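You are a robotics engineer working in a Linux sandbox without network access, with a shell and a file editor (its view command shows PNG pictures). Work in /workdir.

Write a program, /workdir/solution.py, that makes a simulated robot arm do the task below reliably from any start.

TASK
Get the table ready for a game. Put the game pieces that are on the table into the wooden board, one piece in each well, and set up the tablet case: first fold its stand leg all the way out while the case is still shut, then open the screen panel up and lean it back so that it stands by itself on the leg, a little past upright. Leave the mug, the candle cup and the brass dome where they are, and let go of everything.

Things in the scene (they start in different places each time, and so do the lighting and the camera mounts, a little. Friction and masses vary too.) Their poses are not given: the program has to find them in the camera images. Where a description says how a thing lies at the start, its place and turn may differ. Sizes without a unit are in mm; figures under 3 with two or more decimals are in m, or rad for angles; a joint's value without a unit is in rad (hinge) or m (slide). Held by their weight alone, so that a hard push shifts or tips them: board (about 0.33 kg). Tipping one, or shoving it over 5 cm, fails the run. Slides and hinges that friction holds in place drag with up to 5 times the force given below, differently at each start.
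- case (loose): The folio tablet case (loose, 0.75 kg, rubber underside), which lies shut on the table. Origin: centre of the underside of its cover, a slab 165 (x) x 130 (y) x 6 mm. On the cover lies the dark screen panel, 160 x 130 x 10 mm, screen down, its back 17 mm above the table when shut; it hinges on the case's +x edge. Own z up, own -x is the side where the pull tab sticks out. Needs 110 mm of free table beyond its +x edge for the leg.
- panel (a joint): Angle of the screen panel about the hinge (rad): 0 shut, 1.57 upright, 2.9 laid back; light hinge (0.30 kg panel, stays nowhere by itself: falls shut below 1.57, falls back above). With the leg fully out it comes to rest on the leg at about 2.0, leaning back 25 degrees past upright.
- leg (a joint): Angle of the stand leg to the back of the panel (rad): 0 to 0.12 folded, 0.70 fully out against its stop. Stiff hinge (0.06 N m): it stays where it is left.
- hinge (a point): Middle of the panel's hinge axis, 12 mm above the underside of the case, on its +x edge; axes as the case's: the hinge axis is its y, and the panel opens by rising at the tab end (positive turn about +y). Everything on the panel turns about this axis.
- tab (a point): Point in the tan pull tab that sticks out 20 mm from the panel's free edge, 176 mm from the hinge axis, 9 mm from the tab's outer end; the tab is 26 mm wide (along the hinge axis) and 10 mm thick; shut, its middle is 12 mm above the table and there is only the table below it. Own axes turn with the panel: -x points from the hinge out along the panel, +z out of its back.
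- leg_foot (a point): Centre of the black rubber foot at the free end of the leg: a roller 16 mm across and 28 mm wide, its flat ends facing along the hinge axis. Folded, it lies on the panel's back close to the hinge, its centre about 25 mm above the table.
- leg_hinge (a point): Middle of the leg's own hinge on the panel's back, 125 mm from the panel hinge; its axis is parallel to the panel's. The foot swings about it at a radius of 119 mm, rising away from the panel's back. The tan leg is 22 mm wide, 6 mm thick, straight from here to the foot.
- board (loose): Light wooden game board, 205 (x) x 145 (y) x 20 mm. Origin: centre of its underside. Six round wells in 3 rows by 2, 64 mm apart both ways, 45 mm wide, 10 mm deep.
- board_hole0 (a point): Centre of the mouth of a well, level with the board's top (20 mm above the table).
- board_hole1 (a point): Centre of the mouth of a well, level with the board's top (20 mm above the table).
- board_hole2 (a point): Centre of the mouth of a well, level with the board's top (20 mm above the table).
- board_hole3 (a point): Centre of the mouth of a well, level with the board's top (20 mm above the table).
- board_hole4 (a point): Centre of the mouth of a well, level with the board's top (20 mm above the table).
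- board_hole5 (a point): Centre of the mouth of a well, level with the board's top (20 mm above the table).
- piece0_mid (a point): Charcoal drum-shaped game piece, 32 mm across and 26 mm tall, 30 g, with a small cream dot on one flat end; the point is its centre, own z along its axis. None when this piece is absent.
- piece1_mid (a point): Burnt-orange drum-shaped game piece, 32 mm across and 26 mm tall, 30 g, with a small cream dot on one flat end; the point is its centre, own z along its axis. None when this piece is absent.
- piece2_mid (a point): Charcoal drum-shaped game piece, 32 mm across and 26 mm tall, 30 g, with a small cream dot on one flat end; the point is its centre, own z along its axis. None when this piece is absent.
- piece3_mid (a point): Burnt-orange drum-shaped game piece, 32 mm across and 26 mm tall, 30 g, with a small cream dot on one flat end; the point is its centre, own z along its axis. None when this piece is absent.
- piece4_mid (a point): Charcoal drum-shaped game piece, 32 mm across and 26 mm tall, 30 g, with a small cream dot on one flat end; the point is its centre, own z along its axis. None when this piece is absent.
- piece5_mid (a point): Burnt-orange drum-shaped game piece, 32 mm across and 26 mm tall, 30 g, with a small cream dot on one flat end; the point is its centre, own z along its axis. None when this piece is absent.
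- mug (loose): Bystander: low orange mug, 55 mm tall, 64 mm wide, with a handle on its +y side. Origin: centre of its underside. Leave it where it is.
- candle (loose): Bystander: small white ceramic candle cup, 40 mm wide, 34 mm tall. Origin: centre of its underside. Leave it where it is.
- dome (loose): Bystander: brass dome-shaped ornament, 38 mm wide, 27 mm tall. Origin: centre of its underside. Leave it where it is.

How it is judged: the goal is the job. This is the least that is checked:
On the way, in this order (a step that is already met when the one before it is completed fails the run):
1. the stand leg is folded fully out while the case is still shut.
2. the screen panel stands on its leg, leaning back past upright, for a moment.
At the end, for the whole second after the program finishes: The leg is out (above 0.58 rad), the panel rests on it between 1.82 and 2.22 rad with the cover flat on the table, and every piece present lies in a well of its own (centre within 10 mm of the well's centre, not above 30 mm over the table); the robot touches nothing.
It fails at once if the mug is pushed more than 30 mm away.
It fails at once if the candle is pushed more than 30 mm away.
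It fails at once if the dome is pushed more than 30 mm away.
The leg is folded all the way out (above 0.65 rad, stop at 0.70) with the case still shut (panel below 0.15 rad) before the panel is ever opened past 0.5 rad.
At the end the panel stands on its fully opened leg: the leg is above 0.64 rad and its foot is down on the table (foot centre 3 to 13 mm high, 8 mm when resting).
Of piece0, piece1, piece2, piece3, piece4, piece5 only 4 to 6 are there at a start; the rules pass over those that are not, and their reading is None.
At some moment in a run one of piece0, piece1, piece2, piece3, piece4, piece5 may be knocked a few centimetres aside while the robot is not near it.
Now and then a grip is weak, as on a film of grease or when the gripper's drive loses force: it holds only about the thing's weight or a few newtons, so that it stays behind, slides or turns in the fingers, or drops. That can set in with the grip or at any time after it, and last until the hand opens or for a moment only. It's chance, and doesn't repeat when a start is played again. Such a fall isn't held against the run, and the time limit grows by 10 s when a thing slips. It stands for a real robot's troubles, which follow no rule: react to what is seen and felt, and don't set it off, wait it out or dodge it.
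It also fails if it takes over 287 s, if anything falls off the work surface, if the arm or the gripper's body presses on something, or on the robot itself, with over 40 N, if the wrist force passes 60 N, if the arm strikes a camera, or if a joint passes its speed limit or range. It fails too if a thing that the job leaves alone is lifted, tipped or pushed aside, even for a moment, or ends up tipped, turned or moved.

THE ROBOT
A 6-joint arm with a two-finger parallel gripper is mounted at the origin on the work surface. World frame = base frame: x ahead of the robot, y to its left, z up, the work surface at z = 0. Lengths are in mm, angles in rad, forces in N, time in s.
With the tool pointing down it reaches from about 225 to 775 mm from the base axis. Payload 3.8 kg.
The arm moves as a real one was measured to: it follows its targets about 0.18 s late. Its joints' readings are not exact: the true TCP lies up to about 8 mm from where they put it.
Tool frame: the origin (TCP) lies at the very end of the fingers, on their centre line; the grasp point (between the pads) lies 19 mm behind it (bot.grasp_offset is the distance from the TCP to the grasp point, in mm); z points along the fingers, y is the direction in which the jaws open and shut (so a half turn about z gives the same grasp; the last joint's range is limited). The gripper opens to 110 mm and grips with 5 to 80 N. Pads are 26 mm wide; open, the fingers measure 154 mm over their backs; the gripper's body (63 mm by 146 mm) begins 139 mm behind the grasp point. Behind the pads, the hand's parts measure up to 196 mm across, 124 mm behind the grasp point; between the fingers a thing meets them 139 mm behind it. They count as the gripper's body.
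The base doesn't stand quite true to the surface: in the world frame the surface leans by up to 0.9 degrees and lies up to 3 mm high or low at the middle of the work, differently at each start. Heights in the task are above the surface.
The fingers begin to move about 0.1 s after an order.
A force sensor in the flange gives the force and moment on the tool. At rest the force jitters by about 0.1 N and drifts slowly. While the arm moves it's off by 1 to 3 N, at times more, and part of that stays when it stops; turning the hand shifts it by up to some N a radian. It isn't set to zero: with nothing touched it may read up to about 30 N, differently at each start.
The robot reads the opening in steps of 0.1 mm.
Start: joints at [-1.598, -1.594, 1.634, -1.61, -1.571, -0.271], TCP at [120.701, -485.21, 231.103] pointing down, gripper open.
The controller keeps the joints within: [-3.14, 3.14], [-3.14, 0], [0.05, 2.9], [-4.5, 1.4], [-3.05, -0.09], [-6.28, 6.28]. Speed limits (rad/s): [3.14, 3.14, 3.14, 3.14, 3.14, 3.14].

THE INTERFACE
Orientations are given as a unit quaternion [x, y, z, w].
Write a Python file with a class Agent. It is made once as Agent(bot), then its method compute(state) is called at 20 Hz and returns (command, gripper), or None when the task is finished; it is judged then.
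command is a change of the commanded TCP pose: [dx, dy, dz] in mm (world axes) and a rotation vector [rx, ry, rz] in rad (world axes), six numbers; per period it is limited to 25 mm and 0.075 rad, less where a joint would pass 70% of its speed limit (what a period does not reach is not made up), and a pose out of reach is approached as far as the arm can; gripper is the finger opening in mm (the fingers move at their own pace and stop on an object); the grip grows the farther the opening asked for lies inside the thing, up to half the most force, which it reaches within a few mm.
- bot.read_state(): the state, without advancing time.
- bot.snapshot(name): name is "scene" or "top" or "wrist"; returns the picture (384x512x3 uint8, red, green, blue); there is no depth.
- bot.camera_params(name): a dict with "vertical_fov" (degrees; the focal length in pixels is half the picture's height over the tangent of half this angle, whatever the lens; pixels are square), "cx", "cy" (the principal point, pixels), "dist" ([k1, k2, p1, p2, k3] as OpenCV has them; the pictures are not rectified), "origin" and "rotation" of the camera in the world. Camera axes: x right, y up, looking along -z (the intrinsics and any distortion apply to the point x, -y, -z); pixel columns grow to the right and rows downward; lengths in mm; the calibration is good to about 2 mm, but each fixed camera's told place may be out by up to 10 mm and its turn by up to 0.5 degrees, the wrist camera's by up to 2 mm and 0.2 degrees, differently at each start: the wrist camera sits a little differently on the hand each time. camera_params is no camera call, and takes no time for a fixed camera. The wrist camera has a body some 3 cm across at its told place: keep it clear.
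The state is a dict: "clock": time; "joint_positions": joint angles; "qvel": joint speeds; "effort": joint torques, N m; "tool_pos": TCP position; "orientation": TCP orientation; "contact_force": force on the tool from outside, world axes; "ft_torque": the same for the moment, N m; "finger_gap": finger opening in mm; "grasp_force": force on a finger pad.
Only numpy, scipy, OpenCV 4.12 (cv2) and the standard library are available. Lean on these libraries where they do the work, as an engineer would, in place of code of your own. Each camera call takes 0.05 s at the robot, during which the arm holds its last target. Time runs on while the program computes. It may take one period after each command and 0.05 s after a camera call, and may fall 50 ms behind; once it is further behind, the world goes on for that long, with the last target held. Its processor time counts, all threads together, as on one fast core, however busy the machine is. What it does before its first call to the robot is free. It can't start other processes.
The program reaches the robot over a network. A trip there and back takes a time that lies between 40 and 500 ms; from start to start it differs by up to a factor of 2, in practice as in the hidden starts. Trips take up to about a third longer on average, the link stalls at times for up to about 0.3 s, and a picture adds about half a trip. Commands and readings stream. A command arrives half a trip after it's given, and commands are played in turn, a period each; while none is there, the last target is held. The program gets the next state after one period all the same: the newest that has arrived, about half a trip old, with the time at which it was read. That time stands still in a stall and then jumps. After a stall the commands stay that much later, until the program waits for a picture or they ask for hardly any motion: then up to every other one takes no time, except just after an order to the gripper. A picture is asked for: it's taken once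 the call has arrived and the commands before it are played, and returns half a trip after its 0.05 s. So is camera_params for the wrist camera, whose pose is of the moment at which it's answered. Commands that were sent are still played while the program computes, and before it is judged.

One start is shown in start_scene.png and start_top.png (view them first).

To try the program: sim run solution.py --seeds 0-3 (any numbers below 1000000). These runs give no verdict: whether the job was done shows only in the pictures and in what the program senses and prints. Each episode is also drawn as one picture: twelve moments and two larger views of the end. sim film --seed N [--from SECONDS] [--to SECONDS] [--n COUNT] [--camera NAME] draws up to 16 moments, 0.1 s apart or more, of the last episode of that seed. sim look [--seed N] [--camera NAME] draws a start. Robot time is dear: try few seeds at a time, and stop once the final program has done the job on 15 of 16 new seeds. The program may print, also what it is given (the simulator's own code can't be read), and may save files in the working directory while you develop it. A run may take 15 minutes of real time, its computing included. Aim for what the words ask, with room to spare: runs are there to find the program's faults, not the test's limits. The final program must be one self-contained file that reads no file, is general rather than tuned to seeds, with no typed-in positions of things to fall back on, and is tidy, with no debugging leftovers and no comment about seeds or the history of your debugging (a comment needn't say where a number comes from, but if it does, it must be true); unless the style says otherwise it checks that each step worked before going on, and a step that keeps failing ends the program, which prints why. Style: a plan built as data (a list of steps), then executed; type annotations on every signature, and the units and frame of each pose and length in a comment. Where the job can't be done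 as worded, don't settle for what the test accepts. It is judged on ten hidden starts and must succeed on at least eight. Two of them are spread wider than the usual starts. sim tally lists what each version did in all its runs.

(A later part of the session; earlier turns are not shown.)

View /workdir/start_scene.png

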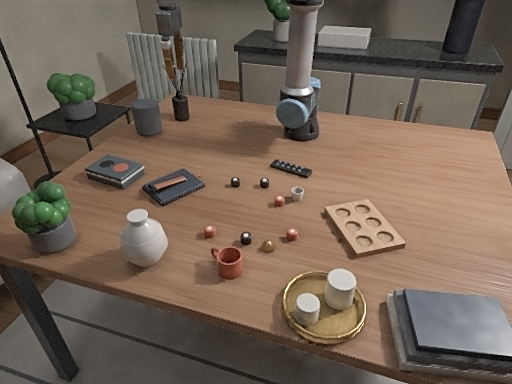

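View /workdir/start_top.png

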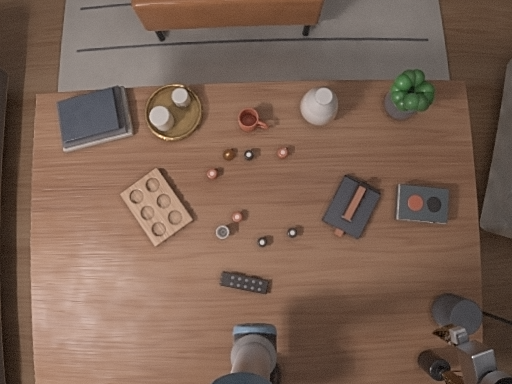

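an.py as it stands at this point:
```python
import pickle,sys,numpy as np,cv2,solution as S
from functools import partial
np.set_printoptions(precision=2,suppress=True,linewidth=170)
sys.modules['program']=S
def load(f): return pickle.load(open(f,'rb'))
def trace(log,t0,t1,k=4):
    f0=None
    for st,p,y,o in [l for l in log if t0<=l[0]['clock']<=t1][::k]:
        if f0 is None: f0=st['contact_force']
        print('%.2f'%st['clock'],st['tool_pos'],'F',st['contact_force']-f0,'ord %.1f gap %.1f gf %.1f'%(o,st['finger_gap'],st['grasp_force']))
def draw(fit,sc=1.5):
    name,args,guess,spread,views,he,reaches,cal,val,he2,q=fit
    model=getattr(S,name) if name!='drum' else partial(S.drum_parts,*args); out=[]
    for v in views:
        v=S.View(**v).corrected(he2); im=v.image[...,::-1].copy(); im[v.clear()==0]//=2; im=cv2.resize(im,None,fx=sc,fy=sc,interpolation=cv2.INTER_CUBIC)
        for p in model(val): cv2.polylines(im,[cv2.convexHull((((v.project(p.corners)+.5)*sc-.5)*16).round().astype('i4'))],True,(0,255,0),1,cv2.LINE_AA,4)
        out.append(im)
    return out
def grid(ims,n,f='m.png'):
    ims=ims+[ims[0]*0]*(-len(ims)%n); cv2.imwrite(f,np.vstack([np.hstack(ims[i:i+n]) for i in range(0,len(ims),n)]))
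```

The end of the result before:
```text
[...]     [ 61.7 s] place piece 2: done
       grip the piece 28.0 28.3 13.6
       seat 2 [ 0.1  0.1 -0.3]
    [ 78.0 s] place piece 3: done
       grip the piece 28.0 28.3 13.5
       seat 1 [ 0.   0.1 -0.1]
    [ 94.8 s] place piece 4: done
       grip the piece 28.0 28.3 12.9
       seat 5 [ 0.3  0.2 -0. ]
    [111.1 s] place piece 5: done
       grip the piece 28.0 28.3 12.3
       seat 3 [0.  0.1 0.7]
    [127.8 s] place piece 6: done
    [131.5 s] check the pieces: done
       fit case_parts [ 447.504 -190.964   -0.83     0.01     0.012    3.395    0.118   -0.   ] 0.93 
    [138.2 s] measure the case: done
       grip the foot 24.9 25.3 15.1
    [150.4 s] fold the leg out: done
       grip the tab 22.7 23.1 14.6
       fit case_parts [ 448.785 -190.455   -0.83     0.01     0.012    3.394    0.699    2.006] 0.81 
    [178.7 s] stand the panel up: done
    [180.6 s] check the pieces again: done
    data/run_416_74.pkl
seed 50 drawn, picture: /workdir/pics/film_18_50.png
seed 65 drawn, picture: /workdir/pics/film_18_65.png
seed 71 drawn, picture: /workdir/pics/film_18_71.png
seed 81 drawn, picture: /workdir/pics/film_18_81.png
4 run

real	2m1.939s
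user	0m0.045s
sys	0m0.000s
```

```bash
cd /workdir; python3 -c "
from an import *
log,fits,views=load('data/run_412_-188.pkl')
trace(log,75.6,84,5); print(); trace(log,119.3,122,3)
log,fits,views=load('data/run_416_74.pkl'); print(); trace(log,38,39.8,2)
ims=[cv2.imread(f'pics/film_18_{s}.png')[675:] for s in (50,65,71,81)]
cv2.imwrite('m.png',np.vstack([np.hstack([i[100:380,680:1140] for i in ims[:2]]),np.hstack([i[100:380,680:1140] for i in ims[2:]])]).repeat(2,0).repeat(2,1))
"
```

View /workdir/m.png

```text
75.61 [505.02 -59.53  17.7 ] F [0. 0. 0.] ord 46.0 gap 46.0 gf 0.0
75.88 [504.98 -59.51  15.15] F [ 0.66  0.45 -0.38] ord 46.0 gap 46.0 gf 0.0
76.12 [505.   -59.53  12.77] F [ 0.07  0.76 -0.1 ] ord 46.0 gap 46.0 gf 0.0
76.38 [504.99 -59.5   10.29] F [-0.2   0.75 -0.02] ord 46.0 gap 46.0 gf 0.0
76.63 [504.98 -59.48   9.35] F [ 0.2   0.14 -0.94] ord 28.0 gap 46.0 gf 0.0
76.88 [504.96 -59.5    9.29] F [ 0.46  0.29 -0.65] ord 28.0 gap 29.2 gf 18.3
77.08 [504.99 -59.49   9.31] F [ 0.25  0.43 -0.52] ord 28.0 gap 28.7 gf 29.5
77.37 [505.   -59.51   9.3 ] F [ 0.19  0.48 -0.52] ord 28.0 gap 28.7 gf 29.6
77.62 [504.75 -59.41  15.97] F [ 0.52 -0.63 -1.4 ] ord 28.0 gap 28.7 gf 29.6
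77.88 [505.28 -59.63  44.21] F [0.18 1.18 0.15] ord 28.0 gap 28.7 gf 29.6
78.12 [505.26 -59.77  67.5 ] F [0.53 0.25 1.02] ord 28.0 gap 28.7 gf 29.6
78.38 [501.7  -69.13  72.75] F [ 0.98  1.14 -1.51] ord 28.0 gap 28.7 gf 29.5
78.62 [ 490.91 -101.08   73.12] F [ 0.15  0.92 -0.04] ord 28.0 gap 28.7 gf 29.6
78.88 [ 475.53 -145.91   73.11] F [ 0.5   0.72 -1.85] ord 28.0 gap 28.7 gf 29.6
79.09 [ 461.8  -185.71   73.13] F [-0.04  0.52 -1.11] ord 28.0 gap 28.7 gf 29.6
79.38 [ 443.72 -237.96   73.11] F [0.84 1.53 0.14] ord 28.0 gap 29.2 gf 4.5
79.62 [ 428.34 -282.5    73.12] F [-0.25  0.15 -1.23] ord 28.0 gap 28.2 gf 7.5
79.87 [ 412.55 -328.1    73.16] F [ 0.16  0.07 -0.92] ord 28.0 gap 28.2 gf 7.5
80.11 [ 401.47 -359.45   73.18] F [-0.09  0.97 -1.03] ord 28.0 gap 28.2 gf 7.5
80.38 [ 398.15 -368.98   69.38] F [ 0.75  0.18 -0.11] ord 28.0 gap 28.2 gf 7.5
80.62 [ 397.9  -369.56   53.95] F [ 0.48  0.13 -1.42] ord 28.0 gap 28.2 gf 7.5
80.87 [ 397.77 -369.47   39.96] F [-0.12  1.01 -0.34] ord 28.0 gap 28.2 gf 7.5
81.12 [ 397.83 -369.56   37.96] F [-0.04  0.87 -0.63] ord 28.0 gap 28.2 gf 7.5
81.37 [ 397.82 -369.54   37.37] F [-0.16  0.5  -0.38] ord 28.0 gap 28.2 gf 7.5
81.62 [ 397.81 -369.55   34.58] F [0.01 0.18 0.07] ord 28.0 gap 28.2 gf 7.5
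81.88 [ 397.81 -369.54   32.23] F [ 0.03  0.29 -1.22] ord 28.0 gap 28.2 gf 7.5
82.12 [ 397.81 -369.55   29.96] F [ 0.24  0.45 -0.56] ord 28.0 gap 28.2 gf 7.5
82.38 [ 397.78 -369.54   27.51] F [ 0.37  0.62 -0.46] ord 28.0 gap 28.2 gf 7.5
82.62 [ 397.81 -369.54   25.22] F [-0.6   1.12  0.13] ord 28.0 gap 28.2 gf 7.5
82.88 [ 398.13 -369.99   23.62] F [-1.99  3.52 15.53] ord 41.0 gap 28.2 gf 8.7
83.11 [ 398.1  -369.95   24.14] F [ 0.08 -0.04  0.36] ord 41.0 gap 32.8 gf 0.0
83.36 [ 397.86 -369.61   25.07] F [-0.01  1.02  0.45] ord 41.0 gap 40.9 gf 0.0
83.62 [ 397.75 -369.46   28.58] F [ 0.17  0.99 -0.85] ord 41.0 gap 41.0 gf 0.0
83.88 [ 397.9  -369.62   48.06] F [ 0.13  0.36 -1.13] ord 41.0 gap 41.0 gf 0.0

119.31 [531.68 240.29  26.16] F [0. 0. 0.] ord 42.0 gap 42.0 gf 0.0
119.46 [531.66 240.27  24.91] F [-0.26 -0.18 -0.51] ord 42.0 gap 42.0 gf 0.0
119.59 [531.69 240.28  24.21] F [-0.31 -0.46 -0.17] ord 24.0 gap 42.0 gf 0.0
119.76 [531.68 240.28  23.91] F [ 0.38 -0.81  0.16] ord 24.0 gap 42.0 gf 0.0
119.88 [531.72 240.24  23.9 ] F [ 0.54 -0.85  0.28] ord 24.0 gap 35.2 gf 0.0
120.06 [531.75 240.29  23.93] F [ 1.02 -0.7  -0.22] ord 24.0 gap 24.7 gf 20.5
120.20 [531.73 240.3   23.89] F [ 0.78 -0.85 -0.23] ord 24.0 gap 24.6 gf 21.4
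120.34 [531.72 240.3   23.89] F [ 0.91 -0.54 -0.36] ord 24.9 gap 24.4 gf 21.4
120.50 [531.73 240.3   23.9 ] F [ 0.9  -0.73  0.16] ord 24.9 gap 24.4 gf 21.4
120.64 [531.73 240.3   23.92] F [ 1.1  -0.62 -0.03] ord 24.9 gap 25.0 gf 16.7
120.80 [531.77 240.27  23.9 ] F [ 0.72 -0.72 -0.14] ord 24.9 gap 25.3 gf 15.1
120.95 [531.77 240.28  23.93] F [ 1.02 -0.71 -0.18] ord 24.9 gap 25.3 gf 15.1
121.08 [531.73 240.3   23.9 ] F [ 0.71 -0.81 -0.07] ord 24.9 gap 25.3 gf 15.1
121.25 [531.75 240.29  23.92] F [ 0.96 -0.91 -0.44] ord 24.9 gap 25.3 gf 15.1
121.38 [531.69 240.23  24.16] F [ 1.05 -1.02 -1.5 ] ord 24.9 gap 25.3 gf 15.1
121.55 [531.75 239.8   27.02] F [ 1.21 -0.22 -2.75] ord 24.9 gap 25.3 gf 15.1
121.69 [532.03 238.88  32.23] F [ 0.32  0.36 -3.71] ord 24.9 gap 25.3 gf 15.1
121.85 [532.49 237.09  39.49] F [ 1.2  -1.04 -3.76] ord 24.9 gap 25.3 gf 15.1
121.98 [532.87 235.17  46.  ] F [ 1.44 -1.18 -3.76] ord 24.9 gap 25.3 gf 15.1

38.04 [551.17 -28.79  16.91] F [0. 0. 0.] ord 46.0 gap 46.0 gf 0.0
38.14 [551.13 -28.76  15.7 ] F [-1.36 -0.7  -0.14] ord 46.0 gap 46.0 gf 0.0
38.23 [551.11 -28.75  14.64] F [-0.95 -0.39 -0.31] ord 46.0 gap 46.0 gf 0.0
38.33 [551.1  -28.76  13.89] F [-1.09 -0.96  0.34] ord 46.0 gap 46.0 gf 0.0
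38.44 [551.08 -28.75  13.52] F [-0.99 -0.96 -0.36] ord 28.0 gap 46.0 gf 0.0
38.54 [551.1  -28.76  13.44] F [-0.75 -0.71  0.02] ord 28.0 gap 46.0 gf 0.0
38.63 [551.12 -28.76  13.42] F [-0.51 -1.33 -0.18] ord 28.0 gap 35.8 gf 0.0
38.74 [551.12 -28.75  13.41] F [-0.73 -1.24 -0.33] ord 28.0 gap 29.0 gf 19.8
38.84 [551.11 -28.76  13.41] F [-0.72 -1.08 -0.21] ord 28.0 gap 28.6 gf 12.1
38.93 [551.11 -28.73  13.4 ] F [-0.71 -0.94 -0.47] ord 28.0 gap 31.1 gf 1.2
39.03 [551.11 -28.77  13.4 ] F [-0.66 -0.97 -0.08] ord 28.0 gap 31.3 gf 0.7
39.13 [551.15 -28.73  13.42] F [-0.45 -0.78 -0.28] ord 46.0 gap 31.3 gf 0.7
39.23 [551.11 -28.76  13.37] F [-0.24 -1.11 -0.32] ord 46.0 gap 31.3 gf 0.7
39.34 [551.11 -28.73  13.38] F [-0.45 -1.09 -0.3 ] ord 46.0 gap 40.2 gf 0.0
39.43 [551.12 -28.74  13.43] F [-0.39 -1.02 -0.31] ord 46.0 gap 45.1 gf 0.0
39.54 [551.09 -28.76  13.37] F [-0.28 -1.12 -0.39] ord 46.0 gap 45.9 gf 0.0
39.64 [551.08 -28.76  13.51] F [-0.36 -0.82  0.03] ord 46.0 gap 46.0 gf 0.0
39.74 [551.01 -28.73  15.06] F [ 0.14 -0.72 -1.39] ord 46.0 gap 46.0 gf 0.0
```

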